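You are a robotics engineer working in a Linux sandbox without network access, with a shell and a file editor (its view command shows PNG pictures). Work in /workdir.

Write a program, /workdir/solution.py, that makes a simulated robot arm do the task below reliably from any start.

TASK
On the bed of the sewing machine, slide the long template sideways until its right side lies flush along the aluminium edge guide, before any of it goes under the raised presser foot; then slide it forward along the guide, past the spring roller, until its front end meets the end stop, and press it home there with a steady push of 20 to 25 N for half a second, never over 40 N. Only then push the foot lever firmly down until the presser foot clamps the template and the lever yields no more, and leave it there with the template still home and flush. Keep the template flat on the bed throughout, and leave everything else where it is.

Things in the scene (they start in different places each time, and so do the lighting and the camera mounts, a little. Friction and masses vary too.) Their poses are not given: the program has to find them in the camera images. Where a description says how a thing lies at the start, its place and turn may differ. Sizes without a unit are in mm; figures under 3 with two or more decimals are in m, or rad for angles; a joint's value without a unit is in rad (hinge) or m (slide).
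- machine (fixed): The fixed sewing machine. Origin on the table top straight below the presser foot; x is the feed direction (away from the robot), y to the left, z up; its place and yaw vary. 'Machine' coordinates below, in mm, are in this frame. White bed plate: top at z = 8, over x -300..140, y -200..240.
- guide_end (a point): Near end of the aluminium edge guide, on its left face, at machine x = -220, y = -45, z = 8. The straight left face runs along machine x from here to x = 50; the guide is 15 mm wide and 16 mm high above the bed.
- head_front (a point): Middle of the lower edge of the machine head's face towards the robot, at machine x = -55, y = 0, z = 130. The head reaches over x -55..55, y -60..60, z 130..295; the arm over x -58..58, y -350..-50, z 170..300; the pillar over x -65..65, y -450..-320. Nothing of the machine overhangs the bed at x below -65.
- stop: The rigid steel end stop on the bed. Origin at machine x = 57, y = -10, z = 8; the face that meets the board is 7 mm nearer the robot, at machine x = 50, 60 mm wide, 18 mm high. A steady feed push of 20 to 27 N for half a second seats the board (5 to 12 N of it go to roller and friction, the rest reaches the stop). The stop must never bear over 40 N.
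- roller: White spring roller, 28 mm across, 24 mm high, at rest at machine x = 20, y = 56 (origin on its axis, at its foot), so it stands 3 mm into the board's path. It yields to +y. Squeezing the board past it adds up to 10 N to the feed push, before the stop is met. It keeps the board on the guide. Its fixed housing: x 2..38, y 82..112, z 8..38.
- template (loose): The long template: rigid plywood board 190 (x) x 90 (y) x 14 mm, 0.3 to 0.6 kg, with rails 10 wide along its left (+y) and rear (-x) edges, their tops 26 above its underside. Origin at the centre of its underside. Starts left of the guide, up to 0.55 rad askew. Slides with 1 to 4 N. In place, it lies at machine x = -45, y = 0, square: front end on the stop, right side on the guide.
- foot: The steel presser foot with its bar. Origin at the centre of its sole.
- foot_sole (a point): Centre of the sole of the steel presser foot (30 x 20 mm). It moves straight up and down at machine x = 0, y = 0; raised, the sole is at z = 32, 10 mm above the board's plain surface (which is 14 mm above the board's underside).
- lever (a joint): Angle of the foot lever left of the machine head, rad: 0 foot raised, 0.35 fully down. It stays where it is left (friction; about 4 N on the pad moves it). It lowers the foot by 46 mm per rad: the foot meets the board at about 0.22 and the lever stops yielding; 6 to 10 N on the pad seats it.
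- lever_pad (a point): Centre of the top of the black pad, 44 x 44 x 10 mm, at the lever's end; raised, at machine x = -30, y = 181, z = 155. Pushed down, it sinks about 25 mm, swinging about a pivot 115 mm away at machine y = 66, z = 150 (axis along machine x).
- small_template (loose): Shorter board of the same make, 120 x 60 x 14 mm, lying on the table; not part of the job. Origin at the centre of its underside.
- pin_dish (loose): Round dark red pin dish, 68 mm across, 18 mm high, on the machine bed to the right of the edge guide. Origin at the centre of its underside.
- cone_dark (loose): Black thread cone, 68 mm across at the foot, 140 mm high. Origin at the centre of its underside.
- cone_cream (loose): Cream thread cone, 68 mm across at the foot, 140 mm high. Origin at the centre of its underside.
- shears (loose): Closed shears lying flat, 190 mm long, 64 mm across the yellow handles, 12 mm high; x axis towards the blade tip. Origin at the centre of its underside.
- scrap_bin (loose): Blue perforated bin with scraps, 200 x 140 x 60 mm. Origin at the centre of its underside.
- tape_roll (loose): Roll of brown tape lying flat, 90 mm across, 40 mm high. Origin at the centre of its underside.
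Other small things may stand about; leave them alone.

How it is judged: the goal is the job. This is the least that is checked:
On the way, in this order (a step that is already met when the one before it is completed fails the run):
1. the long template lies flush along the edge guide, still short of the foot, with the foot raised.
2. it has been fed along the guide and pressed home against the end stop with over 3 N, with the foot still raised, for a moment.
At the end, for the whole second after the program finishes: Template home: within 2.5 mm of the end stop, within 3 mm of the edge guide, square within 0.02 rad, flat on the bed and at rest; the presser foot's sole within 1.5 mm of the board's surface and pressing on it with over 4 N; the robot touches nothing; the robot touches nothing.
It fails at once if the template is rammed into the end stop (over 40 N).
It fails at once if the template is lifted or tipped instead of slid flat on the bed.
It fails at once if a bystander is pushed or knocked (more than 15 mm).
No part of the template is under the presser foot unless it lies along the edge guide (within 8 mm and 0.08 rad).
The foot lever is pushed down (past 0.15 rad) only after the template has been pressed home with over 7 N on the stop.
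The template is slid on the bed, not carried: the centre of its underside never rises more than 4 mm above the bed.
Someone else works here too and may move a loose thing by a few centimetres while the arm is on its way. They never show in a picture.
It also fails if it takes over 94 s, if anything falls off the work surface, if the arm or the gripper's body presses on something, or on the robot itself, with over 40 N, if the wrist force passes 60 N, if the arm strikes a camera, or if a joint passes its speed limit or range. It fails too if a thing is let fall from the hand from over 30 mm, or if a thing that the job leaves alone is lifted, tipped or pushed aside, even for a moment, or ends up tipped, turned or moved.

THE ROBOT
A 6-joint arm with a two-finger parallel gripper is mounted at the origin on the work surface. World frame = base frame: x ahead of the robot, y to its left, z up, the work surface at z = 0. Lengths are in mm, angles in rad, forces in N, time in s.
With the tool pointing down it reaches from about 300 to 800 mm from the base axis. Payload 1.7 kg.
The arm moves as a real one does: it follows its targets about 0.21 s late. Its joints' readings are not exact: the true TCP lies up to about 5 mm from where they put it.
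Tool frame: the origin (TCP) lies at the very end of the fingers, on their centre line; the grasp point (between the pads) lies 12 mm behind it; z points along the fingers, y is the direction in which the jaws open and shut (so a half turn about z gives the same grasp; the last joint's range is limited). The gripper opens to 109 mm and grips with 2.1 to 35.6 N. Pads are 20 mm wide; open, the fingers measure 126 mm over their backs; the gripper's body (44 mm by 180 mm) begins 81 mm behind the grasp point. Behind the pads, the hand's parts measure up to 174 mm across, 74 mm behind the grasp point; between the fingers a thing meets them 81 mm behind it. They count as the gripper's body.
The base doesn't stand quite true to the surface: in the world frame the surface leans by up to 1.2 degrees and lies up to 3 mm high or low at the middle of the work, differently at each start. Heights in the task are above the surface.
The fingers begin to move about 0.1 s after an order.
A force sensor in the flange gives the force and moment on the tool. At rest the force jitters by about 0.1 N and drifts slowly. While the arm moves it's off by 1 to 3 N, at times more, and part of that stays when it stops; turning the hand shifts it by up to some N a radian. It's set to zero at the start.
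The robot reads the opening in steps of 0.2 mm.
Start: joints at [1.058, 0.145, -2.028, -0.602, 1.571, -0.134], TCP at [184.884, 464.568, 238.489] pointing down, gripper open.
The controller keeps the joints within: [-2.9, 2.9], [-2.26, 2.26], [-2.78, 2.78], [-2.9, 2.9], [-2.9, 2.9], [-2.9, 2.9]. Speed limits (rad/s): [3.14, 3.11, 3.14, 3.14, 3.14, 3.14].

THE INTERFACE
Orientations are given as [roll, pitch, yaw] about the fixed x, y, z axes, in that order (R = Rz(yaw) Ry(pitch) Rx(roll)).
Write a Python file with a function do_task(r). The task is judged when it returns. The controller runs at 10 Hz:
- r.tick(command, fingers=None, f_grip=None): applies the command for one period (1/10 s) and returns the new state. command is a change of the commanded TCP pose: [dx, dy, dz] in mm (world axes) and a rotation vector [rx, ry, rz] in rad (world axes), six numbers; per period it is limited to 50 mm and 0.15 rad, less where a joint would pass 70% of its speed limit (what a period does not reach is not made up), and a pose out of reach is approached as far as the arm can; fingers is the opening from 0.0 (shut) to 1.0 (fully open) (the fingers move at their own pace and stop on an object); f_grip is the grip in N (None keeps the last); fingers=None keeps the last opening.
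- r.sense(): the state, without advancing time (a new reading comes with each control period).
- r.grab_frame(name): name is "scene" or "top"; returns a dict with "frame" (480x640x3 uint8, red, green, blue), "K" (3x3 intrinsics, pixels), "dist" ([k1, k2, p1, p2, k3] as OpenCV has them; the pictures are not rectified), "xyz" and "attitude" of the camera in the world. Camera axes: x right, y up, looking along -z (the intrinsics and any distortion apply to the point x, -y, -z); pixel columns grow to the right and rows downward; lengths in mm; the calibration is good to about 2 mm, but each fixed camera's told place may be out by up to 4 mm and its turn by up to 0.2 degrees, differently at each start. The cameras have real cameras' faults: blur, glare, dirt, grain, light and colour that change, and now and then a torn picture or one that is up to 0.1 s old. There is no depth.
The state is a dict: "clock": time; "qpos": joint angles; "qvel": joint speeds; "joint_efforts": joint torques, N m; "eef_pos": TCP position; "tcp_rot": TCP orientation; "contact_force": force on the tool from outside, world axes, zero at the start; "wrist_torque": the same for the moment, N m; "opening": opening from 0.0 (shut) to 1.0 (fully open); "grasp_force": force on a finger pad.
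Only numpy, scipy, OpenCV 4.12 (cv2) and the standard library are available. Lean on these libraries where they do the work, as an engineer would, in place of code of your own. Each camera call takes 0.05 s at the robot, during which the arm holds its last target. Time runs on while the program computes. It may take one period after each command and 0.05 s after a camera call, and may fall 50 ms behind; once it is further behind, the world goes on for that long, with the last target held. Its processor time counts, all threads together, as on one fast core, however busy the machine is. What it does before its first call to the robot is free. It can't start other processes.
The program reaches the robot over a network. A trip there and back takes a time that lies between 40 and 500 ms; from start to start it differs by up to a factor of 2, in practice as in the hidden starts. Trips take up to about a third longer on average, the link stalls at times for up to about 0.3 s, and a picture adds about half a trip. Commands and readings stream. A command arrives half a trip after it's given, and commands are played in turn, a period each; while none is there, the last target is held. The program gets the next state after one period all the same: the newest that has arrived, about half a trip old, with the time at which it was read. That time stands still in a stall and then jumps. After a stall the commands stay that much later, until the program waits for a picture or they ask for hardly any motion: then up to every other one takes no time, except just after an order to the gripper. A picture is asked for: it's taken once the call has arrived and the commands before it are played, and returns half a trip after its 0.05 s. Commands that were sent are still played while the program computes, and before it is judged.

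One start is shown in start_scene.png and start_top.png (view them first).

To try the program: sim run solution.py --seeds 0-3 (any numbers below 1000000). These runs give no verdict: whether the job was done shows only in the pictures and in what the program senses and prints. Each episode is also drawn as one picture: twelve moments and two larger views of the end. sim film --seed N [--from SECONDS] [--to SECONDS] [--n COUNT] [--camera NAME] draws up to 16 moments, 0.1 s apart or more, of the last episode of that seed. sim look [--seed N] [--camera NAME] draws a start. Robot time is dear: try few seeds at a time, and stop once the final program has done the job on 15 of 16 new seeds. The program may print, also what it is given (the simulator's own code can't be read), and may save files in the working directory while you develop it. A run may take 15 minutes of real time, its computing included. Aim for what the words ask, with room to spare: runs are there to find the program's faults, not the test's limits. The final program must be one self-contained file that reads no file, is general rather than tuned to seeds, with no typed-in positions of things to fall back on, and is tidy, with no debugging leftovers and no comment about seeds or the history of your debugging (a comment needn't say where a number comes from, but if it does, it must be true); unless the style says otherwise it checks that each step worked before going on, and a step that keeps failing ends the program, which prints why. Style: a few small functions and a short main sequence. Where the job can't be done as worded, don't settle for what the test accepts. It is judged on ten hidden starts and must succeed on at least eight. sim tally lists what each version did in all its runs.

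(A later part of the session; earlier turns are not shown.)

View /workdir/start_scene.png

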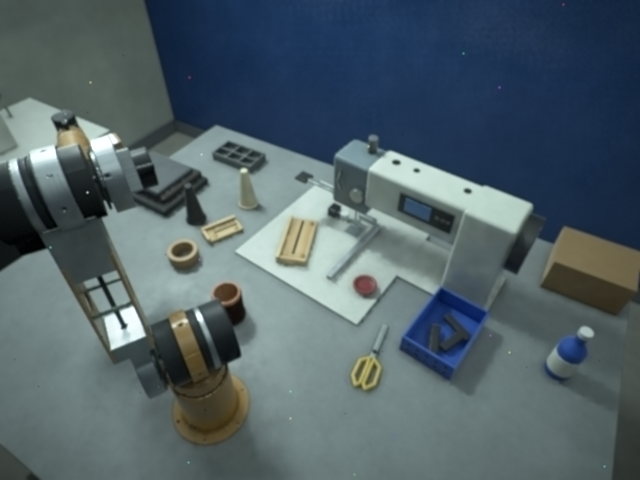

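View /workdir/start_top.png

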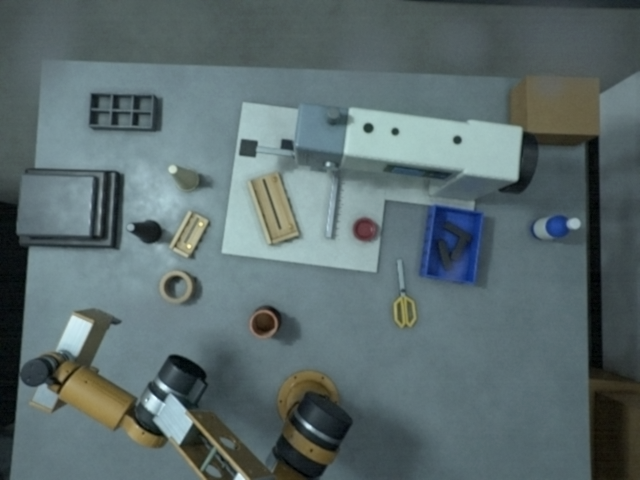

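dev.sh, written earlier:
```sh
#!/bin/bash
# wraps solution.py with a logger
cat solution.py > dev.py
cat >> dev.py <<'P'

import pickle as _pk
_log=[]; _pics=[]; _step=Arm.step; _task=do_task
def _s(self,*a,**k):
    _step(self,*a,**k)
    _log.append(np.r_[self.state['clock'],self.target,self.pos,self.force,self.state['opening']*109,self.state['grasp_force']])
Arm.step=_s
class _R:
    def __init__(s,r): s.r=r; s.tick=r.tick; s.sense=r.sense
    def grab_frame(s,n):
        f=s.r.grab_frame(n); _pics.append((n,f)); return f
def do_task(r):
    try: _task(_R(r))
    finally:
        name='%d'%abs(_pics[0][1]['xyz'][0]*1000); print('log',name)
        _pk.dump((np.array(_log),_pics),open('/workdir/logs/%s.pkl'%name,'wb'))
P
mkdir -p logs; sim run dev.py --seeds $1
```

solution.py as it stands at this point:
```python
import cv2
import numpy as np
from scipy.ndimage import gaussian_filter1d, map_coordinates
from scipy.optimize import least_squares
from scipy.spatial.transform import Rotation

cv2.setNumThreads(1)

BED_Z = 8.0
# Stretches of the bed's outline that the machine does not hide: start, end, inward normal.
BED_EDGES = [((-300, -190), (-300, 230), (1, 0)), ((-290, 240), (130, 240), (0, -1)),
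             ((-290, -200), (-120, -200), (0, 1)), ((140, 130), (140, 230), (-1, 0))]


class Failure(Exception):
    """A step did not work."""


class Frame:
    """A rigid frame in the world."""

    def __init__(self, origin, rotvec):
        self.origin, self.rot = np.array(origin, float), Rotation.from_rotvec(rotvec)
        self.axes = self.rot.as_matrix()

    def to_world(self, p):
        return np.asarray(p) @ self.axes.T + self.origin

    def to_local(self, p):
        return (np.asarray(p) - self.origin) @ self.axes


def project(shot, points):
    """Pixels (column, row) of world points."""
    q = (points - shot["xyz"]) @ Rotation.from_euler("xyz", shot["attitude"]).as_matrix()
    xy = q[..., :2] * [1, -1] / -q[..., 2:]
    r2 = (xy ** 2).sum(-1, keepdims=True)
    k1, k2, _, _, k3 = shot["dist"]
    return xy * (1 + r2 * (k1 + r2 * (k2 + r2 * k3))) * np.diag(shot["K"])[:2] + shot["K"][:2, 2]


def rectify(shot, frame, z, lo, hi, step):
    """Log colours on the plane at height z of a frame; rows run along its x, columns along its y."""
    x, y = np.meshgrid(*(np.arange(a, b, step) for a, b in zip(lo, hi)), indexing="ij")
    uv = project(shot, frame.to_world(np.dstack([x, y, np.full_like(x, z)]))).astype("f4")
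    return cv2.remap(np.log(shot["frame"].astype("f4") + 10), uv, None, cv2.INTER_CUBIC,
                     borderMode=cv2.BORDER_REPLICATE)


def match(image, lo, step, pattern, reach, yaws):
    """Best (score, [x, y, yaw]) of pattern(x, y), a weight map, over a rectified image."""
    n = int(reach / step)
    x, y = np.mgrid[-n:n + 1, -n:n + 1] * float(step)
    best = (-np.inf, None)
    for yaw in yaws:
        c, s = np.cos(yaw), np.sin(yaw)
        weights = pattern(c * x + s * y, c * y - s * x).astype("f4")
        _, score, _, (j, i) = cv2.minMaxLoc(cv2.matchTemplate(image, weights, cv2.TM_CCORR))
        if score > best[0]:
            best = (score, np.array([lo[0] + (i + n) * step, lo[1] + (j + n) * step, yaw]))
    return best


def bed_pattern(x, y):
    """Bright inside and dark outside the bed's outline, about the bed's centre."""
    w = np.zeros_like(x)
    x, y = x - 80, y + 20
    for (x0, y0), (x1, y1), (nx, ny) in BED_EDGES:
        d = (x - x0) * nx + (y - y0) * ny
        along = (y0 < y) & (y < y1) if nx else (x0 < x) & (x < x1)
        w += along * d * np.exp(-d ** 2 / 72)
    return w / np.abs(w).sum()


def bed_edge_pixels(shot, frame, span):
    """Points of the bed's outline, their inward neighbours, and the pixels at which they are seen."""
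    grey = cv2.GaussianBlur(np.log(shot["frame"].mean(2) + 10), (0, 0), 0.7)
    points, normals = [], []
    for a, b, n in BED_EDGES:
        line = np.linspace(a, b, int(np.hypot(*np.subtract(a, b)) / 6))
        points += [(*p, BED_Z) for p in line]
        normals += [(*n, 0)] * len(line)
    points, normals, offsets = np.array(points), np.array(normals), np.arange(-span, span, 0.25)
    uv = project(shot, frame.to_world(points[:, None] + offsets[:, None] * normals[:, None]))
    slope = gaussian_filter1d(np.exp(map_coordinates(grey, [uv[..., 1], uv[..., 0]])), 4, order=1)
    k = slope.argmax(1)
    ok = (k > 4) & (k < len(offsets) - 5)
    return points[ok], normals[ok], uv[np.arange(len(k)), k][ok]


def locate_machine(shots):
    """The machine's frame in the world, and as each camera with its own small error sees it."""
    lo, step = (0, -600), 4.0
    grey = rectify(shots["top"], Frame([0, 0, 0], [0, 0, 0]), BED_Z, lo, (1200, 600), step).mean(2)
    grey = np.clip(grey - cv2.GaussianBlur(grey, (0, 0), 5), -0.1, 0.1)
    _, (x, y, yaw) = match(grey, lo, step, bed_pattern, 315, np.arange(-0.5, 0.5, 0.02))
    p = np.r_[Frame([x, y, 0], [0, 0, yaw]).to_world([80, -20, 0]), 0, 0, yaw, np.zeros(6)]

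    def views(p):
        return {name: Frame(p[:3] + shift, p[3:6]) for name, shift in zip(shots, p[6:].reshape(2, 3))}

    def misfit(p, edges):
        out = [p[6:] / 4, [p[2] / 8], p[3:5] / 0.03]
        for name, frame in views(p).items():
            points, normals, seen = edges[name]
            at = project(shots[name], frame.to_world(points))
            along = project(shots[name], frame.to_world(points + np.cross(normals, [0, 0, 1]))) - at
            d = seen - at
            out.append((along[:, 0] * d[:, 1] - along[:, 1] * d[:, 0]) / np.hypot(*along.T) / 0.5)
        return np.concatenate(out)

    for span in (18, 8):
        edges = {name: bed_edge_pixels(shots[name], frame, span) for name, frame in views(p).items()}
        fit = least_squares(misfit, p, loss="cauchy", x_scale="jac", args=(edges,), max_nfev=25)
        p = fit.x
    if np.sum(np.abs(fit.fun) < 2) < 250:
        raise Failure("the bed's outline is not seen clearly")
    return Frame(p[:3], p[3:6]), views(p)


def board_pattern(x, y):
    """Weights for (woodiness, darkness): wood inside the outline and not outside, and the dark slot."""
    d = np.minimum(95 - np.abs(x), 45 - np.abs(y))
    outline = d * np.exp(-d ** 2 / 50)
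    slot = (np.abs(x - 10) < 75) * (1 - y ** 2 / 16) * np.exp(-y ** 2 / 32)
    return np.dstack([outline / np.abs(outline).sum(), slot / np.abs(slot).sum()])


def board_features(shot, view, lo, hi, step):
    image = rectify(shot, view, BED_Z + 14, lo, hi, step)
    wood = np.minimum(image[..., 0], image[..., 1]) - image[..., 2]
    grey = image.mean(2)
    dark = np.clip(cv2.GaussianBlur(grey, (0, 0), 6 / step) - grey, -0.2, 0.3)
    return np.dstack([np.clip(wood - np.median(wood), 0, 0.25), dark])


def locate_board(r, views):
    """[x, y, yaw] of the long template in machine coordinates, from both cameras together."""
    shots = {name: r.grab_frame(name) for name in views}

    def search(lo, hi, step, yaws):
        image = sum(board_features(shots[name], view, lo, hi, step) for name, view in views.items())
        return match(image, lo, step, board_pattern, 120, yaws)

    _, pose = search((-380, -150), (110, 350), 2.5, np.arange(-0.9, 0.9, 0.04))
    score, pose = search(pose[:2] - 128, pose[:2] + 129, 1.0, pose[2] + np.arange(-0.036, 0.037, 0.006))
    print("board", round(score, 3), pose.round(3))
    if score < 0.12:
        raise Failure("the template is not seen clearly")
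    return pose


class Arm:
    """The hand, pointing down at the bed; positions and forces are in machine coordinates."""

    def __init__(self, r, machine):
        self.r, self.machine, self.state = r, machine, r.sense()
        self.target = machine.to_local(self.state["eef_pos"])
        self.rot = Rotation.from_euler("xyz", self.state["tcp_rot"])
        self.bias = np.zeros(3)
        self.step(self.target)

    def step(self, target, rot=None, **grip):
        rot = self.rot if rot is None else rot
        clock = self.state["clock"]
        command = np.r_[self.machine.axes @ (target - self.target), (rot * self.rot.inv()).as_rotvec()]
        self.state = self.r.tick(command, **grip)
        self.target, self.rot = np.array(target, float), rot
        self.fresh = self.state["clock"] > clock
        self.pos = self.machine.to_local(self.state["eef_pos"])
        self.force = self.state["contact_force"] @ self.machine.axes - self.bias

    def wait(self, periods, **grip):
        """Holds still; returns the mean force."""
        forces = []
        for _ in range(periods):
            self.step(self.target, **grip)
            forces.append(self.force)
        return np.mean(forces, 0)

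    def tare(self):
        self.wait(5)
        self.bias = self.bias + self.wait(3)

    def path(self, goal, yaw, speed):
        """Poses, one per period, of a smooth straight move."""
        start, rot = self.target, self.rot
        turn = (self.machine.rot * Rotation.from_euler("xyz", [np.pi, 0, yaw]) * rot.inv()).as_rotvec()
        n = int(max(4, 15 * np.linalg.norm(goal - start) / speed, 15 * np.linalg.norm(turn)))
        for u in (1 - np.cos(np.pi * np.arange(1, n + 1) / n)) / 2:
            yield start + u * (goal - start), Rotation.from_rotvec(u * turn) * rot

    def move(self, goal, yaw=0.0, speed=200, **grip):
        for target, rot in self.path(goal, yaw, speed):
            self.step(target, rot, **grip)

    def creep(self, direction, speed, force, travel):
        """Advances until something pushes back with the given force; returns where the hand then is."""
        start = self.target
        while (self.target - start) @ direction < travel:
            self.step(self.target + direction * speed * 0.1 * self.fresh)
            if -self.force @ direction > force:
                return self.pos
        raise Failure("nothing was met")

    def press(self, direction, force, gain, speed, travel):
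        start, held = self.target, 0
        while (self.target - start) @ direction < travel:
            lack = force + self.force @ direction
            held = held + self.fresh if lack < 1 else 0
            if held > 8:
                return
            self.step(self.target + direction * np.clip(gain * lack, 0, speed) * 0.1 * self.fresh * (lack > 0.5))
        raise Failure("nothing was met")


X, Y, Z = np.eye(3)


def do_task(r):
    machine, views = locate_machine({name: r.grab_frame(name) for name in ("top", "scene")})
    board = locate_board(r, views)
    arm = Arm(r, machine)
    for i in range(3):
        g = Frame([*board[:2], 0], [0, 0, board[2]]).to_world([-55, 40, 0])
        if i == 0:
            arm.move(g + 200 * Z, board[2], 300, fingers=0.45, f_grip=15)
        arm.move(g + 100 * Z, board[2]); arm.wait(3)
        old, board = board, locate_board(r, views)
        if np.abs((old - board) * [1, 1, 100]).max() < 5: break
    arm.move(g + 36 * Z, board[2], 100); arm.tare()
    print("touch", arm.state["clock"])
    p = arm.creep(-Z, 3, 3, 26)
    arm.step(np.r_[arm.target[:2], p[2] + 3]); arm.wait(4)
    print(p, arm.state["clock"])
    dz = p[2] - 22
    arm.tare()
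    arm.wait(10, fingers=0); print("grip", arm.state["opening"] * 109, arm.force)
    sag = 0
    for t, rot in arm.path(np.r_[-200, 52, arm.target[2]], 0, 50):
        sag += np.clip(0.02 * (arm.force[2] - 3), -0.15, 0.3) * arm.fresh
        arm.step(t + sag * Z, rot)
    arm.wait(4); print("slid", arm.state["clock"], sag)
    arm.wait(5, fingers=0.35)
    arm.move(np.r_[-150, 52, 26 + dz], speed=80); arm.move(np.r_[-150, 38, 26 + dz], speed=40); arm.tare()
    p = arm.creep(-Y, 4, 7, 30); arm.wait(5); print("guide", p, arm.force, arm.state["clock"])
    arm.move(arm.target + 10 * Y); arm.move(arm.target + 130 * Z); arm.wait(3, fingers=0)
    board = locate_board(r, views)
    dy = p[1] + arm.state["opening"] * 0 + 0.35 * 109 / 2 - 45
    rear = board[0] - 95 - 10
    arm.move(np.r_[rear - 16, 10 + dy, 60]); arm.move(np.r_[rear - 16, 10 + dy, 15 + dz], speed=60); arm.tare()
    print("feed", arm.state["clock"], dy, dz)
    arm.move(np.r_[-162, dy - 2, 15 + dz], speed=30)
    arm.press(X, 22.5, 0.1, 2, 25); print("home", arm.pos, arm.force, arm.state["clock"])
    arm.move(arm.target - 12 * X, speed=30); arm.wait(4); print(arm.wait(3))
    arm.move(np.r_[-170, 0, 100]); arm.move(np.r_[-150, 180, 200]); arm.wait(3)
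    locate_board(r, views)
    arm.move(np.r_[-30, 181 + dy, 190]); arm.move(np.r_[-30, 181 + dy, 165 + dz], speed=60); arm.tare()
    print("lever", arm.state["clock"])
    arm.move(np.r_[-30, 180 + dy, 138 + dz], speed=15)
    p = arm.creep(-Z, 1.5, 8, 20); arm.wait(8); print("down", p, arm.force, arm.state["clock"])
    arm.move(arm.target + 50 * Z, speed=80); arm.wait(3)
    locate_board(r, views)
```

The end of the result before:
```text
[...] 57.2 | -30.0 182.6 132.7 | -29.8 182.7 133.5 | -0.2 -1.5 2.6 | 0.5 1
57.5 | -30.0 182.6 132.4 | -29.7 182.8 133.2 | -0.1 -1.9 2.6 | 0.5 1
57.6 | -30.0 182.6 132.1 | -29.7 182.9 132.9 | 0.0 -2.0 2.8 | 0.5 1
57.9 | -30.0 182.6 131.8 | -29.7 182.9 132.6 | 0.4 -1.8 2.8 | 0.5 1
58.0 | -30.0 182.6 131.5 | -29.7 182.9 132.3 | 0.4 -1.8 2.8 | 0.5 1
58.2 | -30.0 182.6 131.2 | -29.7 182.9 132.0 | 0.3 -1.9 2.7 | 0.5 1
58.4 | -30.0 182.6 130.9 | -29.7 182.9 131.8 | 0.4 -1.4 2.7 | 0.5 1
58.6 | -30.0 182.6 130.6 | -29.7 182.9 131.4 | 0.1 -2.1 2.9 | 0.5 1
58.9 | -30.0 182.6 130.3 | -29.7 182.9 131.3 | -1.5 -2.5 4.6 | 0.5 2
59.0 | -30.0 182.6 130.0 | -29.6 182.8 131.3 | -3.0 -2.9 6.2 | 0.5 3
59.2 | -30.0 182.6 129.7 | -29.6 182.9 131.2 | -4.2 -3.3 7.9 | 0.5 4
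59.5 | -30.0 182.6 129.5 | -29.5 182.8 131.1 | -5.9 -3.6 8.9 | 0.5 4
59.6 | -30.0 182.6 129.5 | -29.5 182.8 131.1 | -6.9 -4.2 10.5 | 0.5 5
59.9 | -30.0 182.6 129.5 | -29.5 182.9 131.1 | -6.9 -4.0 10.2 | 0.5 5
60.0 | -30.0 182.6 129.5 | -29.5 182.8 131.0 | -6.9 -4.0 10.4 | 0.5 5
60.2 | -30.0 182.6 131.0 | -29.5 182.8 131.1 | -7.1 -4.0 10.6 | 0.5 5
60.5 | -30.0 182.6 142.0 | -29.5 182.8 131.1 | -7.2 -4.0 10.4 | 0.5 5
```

```bash
cd /workdir; python3 - <<'E'
s=open('solution.py').read()
s=s[:s.index('class Arm:')]
s='''"""Slides the long template onto the edge guide, feeds it to the end stop and lowers the presser foot.

Lengths are in mm and forces in N; positions are in machine coordinates unless said otherwise.
"""
'''+s
s=s.replace('''BED_Z = 8.0
''','''X, Y, Z = np.eye(3)
BED_Z, BOARD_Z = 8.0, 22.0            # tops of the bed and of the template's plain surface
HALF_LENGTH, HALF_WIDTH = 95.0, 45.0  # of the template
HOME_X = -45.0                        # the template's centre when it is on the stop
STAGE_X = -145.0                      # ... and when it is laid on the guide, short of the foot
GRIP = np.array([-55.0, 40.0, 0.0])   # where the left rail is held, in the template's frame
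PAD = np.array([-30.0, 181.0, 155.0])
PAD_TRAVEL = 25.0
JAW_SPAN, HALF_FINGER = 109.0, 10.0
SEAT_FORCE = 22.5
''').replace("BED_Z + 14","BOARD_Z").replace("95 - np.abs(x), 45 - np.abs(y)","HALF_LENGTH - np.abs(x), HALF_WIDTH - np.abs(y)")
s=s.replace("Points of the bed's outline, their inward neighbours, and","Points of the bed's outline, their inward normals, and")
s=s.replace('''def board_features(shot, view, lo, hi, step):
''','''def board_features(shot, view, lo, hi, step):
    """Maps of woodiness and of thin dark marks on the plane of the template's surface."""
''')
s=s.replace('''    print("board", round(score, 3), pose.round(3))
''','''    print(f"template at {pose.round(3)}, match {score:.2f}")
''')
s=s.replace("cv2.GaussianBlur(np.log(shot[\"frame\"].mean(2) + 10), (0, 0), 0.7)","cv2.GaussianBlur(shot[\"frame\"].mean(2), (0, 0), 0.7)").replace("np.exp(map_coordinates(grey, [uv[..., 1], uv[..., 0]]))","map_coordinates(grey, [uv[..., 1], uv[..., 0]])")
s+='''class Arm:
    """The hand, pointing down at the bed, with its position and force in machine coordinates."""

    def __init__(self, r, machine):
        self.r, self.machine, self.state = r, machine, r.sense()
        self.target = machine.to_local(self.state["eef_pos"])
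        self.rot = Rotation.from_euler("xyz", self.state["tcp_rot"])
        self.bias = np.zeros(3)    # of the force sensor
        self.offset = np.zeros(3)  # from where the cameras put things to where the hand feels them

    def step(self, target, rot=None, **grip):
        """One control period towards a pose."""
        rot = self.rot if rot is None else rot
        clock = self.state["clock"]
        command = np.r_[self.machine.axes @ (target - self.target), (rot * self.rot.inv()).as_rotvec()]
        self.state = self.r.tick(command, **grip)
        self.target, self.rot = target, rot
        self.fresh = self.state["clock"] > clock
        self.pos = self.machine.to_local(self.state["eef_pos"])
        self.force = self.state["contact_force"] @ self.machine.axes - self.bias
        self.gap = self.state["opening"] * JAW_SPAN

    def wait(self, periods, **grip):
        """Holds still; returns the mean force."""
        forces = []
        for _ in range(periods):
            self.step(self.target, **grip)
            forces.append(self.force)
        return np.mean(forces, 0)

    def tare(self):
        """Zeroes the force once the arm has settled; returns the reading that was cleared."""
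        self.wait(5)
        reading = self.wait(3)
        self.bias = self.bias + reading
        return reading

    def sink(self, load):
        """One period's change of height that keeps a light downward load on the template."""
        change = np.clip(0.05 * (self.force[2] - load), -0.3, 0.3) * self.fresh
        return max(change, BED_Z + 7 + self.offset[2] - self.target[2])

    def move(self, goal, yaw=0.0, speed=200, load=None, **grip):
        """A smooth straight move; with a load, the height follows the force instead of the goal."""
        start, rot, limit = self.target, self.rot, 30
        turn = (self.machine.rot * Rotation.from_euler("xyz", [np.pi, 0, yaw]) * rot.inv()).as_rotvec()
        n = int(max(4, 15 * np.linalg.norm(goal - start) / speed, 15 * np.linalg.norm(turn)))
        for u in (1 - np.cos(np.pi * np.arange(1, n + 1) / n)) / 2:
            target = start + u * (goal - start)
            if load is not None:
                target[2] = self.target[2] + self.sink(load)
            self.step(target, Rotation.from_rotvec(u * turn) * rot, **grip)
            if np.linalg.norm(self.force) > limit:
                self.step(self.pos)
                raise Failure(f"the hand ran into something at {self.pos.round()}")

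    def creep(self, direction, speed, force, travel, load=None):
        """Advances until something pushes back with the given force; returns where the hand then is."""
        start = self.target
        while (self.target - start) @ direction < travel:
            change = direction * speed * 0.1 * self.fresh
            self.step(self.target + change + (0 if load is None else self.sink(load) * Z))
            if -self.force @ direction > force:
                return self.pos
        raise Failure(f"the hand met nothing up to {self.pos.round()}")


def hover_over_rail(arm, look):
    """Brings the open jaws over the left rail, following the template if it is moved meanwhile."""
    board = look()
    for attempt in range(4):
        rail = Frame([*board[:2], 0], board[2] * Z).to_world(GRIP)
        if arm.target[2] > 200:
            arm.move(rail + 220 * Z, board[2], 300)
        arm.move(rail + 100 * Z, board[2], fingers=0.45, f_grip=15)
        arm.wait(3)
        before, board = board, look()
        if np.all(np.abs(board - before) < [6, 4, 0.025]):
            return rail, before[2]
    raise Failure("the template does not stay in one place")


def lay_on_guide(arm, look):
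    """Drags the template by its rail to beside the guide, then pushes it flush with one finger."""
    rail, yaw = hover_over_rail(arm, look)
    arm.move(rail + (BOARD_Z + 12) * Z, yaw, 100)
    arm.tare()
    surface = arm.creep(-Z, 3, 3, 22)[2]
    arm.step(rail + (surface + 3) * Z)
    arm.tare()
    arm.wait(8, fingers=0)
    if not 8 < arm.gap < 12:
        raise Failure("the jaws missed the rail")
    arm.offset[2] = surface - BOARD_Z
    arm.move(GRIP + [STAGE_X, 12, 0], speed=50, load=4)
    arm.wait(4)
    arm.wait(5, fingers=0.35)

    # A push at the middle of the left side lets the guide itself square the template.
    arm.move(np.array([STAGE_X - 5, GRIP[1] + 8, surface + 5]), speed=80)
    arm.move(arm.target - 8 * Y, speed=40)
    arm.tare()
    flush = arm.creep(-Y, 5, 8, 32)
    arm.wait(4)
    arm.offset[1] = flush[1] + arm.gap / 2 - HALF_WIDTH
    arm.move(arm.target + 12 * Y)
    arm.wait(2)
    arm.move(arm.target + 130 * Z)
    arm.wait(3, fingers=0)
    board = look()
    if np.any(np.abs(board - [STAGE_X, 0, 0]) > [20, 4, 0.025]):
        raise Failure("the template is not flush along the guide")
    return board


def feed(arm, board):
    """Pushes the template's rear end past the roller to just short of the stop."""
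    # Starting left of centre and drifting right keeps both ends of the template on the guide.
    behind = np.array([board[0] - HALF_LENGTH - HALF_FINGER - 15, 10, 0]) + arm.offset
    arm.move(behind + 65 * Z)
    arm.move(behind + BOARD_Z * Z, speed=60)
    arm.tare()
    arm.move(np.array([HOME_X - HALF_LENGTH - HALF_FINGER - 11, -3, 0]) + arm.offset, speed=30, load=1)


def press_home(arm):
    """Finds the stop, holds the seating push on it and backs off."""
    drag = -arm.wait(4)[0]
    stop = arm.creep(X, 2, drag + 4, 24, load=1)
    held, deadline = [], arm.state["clock"] + 10
    while len(held) < 9 and arm.state["clock"] < deadline and arm.pos[0] < stop[0] + 4:
        # The wrist flexes downwards under a level push, so the target rises as it advances.
        lack = SEAT_FORCE + arm.force[0]
        change = 0.02 * lack * (X + 0.75 * Z) + 0.008 * (arm.force[2] - 4) * Z
        arm.step(arm.target + change * arm.fresh * (abs(lack) > 0.7))
        if arm.fresh:
            held = held + [-arm.force[0]] if abs(SEAT_FORCE + arm.force[0]) < 1.5 else []
    arm.step(arm.pos - 2 * X)
    arm.wait(2)
    arm.move(arm.target - 4 * X)
    push = np.array(held) + arm.tare()[0]
    print(f"seating push {push.round(1)}")
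    if len(push) < 9 or push.min() < 20 or push.max() > 25:
        raise Failure("no steady push of 20 to 25 N on the stop")
    arm.offset[0] = stop[0] - (HOME_X - HALF_LENGTH - HALF_FINGER)


def check_home(look):
    if np.any(np.abs(look() - [HOME_X, 0, 0]) > [8, 4, 0.025]):
        raise Failure("the template is not home and flush")


def lower_foot(arm):
    """Pushes the lever's pad down until it yields no more, and lets go."""
    pad = PAD + arm.offset
    arm.move(pad + 35 * Z)
    arm.move(pad + 12 * Z, speed=60)
    arm.tare()
    arm.move(pad - (PAD_TRAVEL - 7) * Z, speed=15)
    seat = arm.creep(-Z, 1.5, 8.5, 16)
    arm.wait(3)
    force = arm.wait(5)[2]
    yielded, travel = seat[2] - arm.pos[2], pad[2] - arm.pos[2]
    arm.move(arm.target + 60 * Z, speed=80)
    arm.wait(3)
    print(f"lever down {travel:.1f} mm with {force:.1f} N")
    if force < 7 or yielded > 1 or abs(travel - PAD_TRAVEL) > 7:
        raise Failure("the lever is not seated")


def retry(step, recover=lambda: None):
    """Runs a step, and once more if it fails."""
    try:
        return step()
    except Failure as why:
        print(f"trying again: {why}")
        recover()
        return step()


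def do_task(r):
    def look():
        return retry(lambda: locate_board(r, views))

    def let_go():
        arm.wait(6, fingers=0.45)
        arm.move(np.r_[arm.target[:2], 150])
        arm.wait(3)

    try:
        machine, views = retry(lambda: locate_machine({name: r.grab_frame(name) for name in ("top", "scene")}))
        arm = Arm(r, machine)
        feed(arm, retry(lambda: lay_on_guide(arm, look), let_go))
        retry(lambda: press_home(arm))
        arm.move(arm.target + [-15, 0, 80])
        arm.move(PAD + [-120, 0, 45])
        retry(lambda: check_home(look))
        retry(lambda: lower_foot(arm))
        retry(lambda: check_home(look))
        print("done: the template is home and clamped")
    except Failure as why:
        print(f"stopped: {why}")
'''
s=s.replace("start, rot, limit = self.target, self.rot, 30","start, rot = self.target, self.rot").replace("> limit:","> 30:").replace("for attempt in range(4)","for _ in range(4)")
open('solution.py','w').write(s)
E
./dev.sh 0-2
```

```text
seed 0: ran (63.17 s, 0.85 s of it while the program computed)
  peaks (forces smoothed over 0.04 s; joint_speed as a share of its limit): {'wrist_N': 40.71, 'joint_speed': 0.27}
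  printed:
    template at [-149.5   101.     -0.18], match 0.36
    template at [-151.5    101.      -0.174], match 0.24
    template at [-1.47e+02  0.00e+00 -2.00e-03], match 0.23
    seating push [21.4 21.3 21.7 21.7 21.8 21.6 21.6 21.8 21.8]
    template at [-4.8e+01  0.0e+00  2.0e-03], match 0.24
    lever down 24.7 mm with 10.7 N
    template at [-4.75e+01  0.00e+00  2.00e-03], match 0.23
    done: the template is home and clamped
    log 358251
seed 1: ran (67.48 s, 0.97 s of it while the program computed)
  peaks (forces smoothed over 0.04 s; joint_speed as a share of its limit): {'wrist_N': 38.33, 'joint_speed': 0.27}
  printed:
    template at [-1.555e+02  1.040e+02 -1.000e-01], match 0.43
    template at [-1.555e+02  1.040e+02 -9.400e-02], match 0.35
    template at [-1.465e+02  0.000e+00  2.000e-03], match 0.30
    seating push [21.4 21.2 21.6 21.4 21.4 21.6 21.7 21.5 21.7]
    template at [-4.75e+01  0.00e+00  2.00e-03], match 0.32
    lever down 24.1 mm with 11.0 N
    template at [-4.8e+01  0.0e+00  2.0e-03], match 0.30
    done: the template is home and clamped
    log 363863
seed 2: ran (62.08 s, 1.18 s of it while the program computed)
  peaks (forces smoothed over 0.04 s; joint_speed as a share of its limit): {'wrist_N': 23.42, 'joint_speed': 0.29}
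  printed:
    template at [-1.43e+02  1.11e+02  2.00e-03], match 0.47
    template at [-1.425e+02  1.110e+02  2.000e-03], match 0.36
    template at [-1.45e+02  0.00e+00  2.00e-03], match 0.25
    seating push [21.5 21.9 22.9 23.4 23.1 23.3 23.3 23.4 23.5]
    template at [-4.85e+01  0.00e+00 -2.00e-03], match 0.35
    lever down 24.7 mm with 11.0 N
    template at [-4.8e+01  0.0e+00 -2.0e-03], match 0.36
    done: the template is home and clamped
    log 347979
seed 0 drawn, picture: /workdir/pics/film_27_0.png
seed 1 drawn, picture: /workdir/pics/film_27_1.png
seed 2 drawn, picture: /workdir/pics/film_27_2.png
3 run
```

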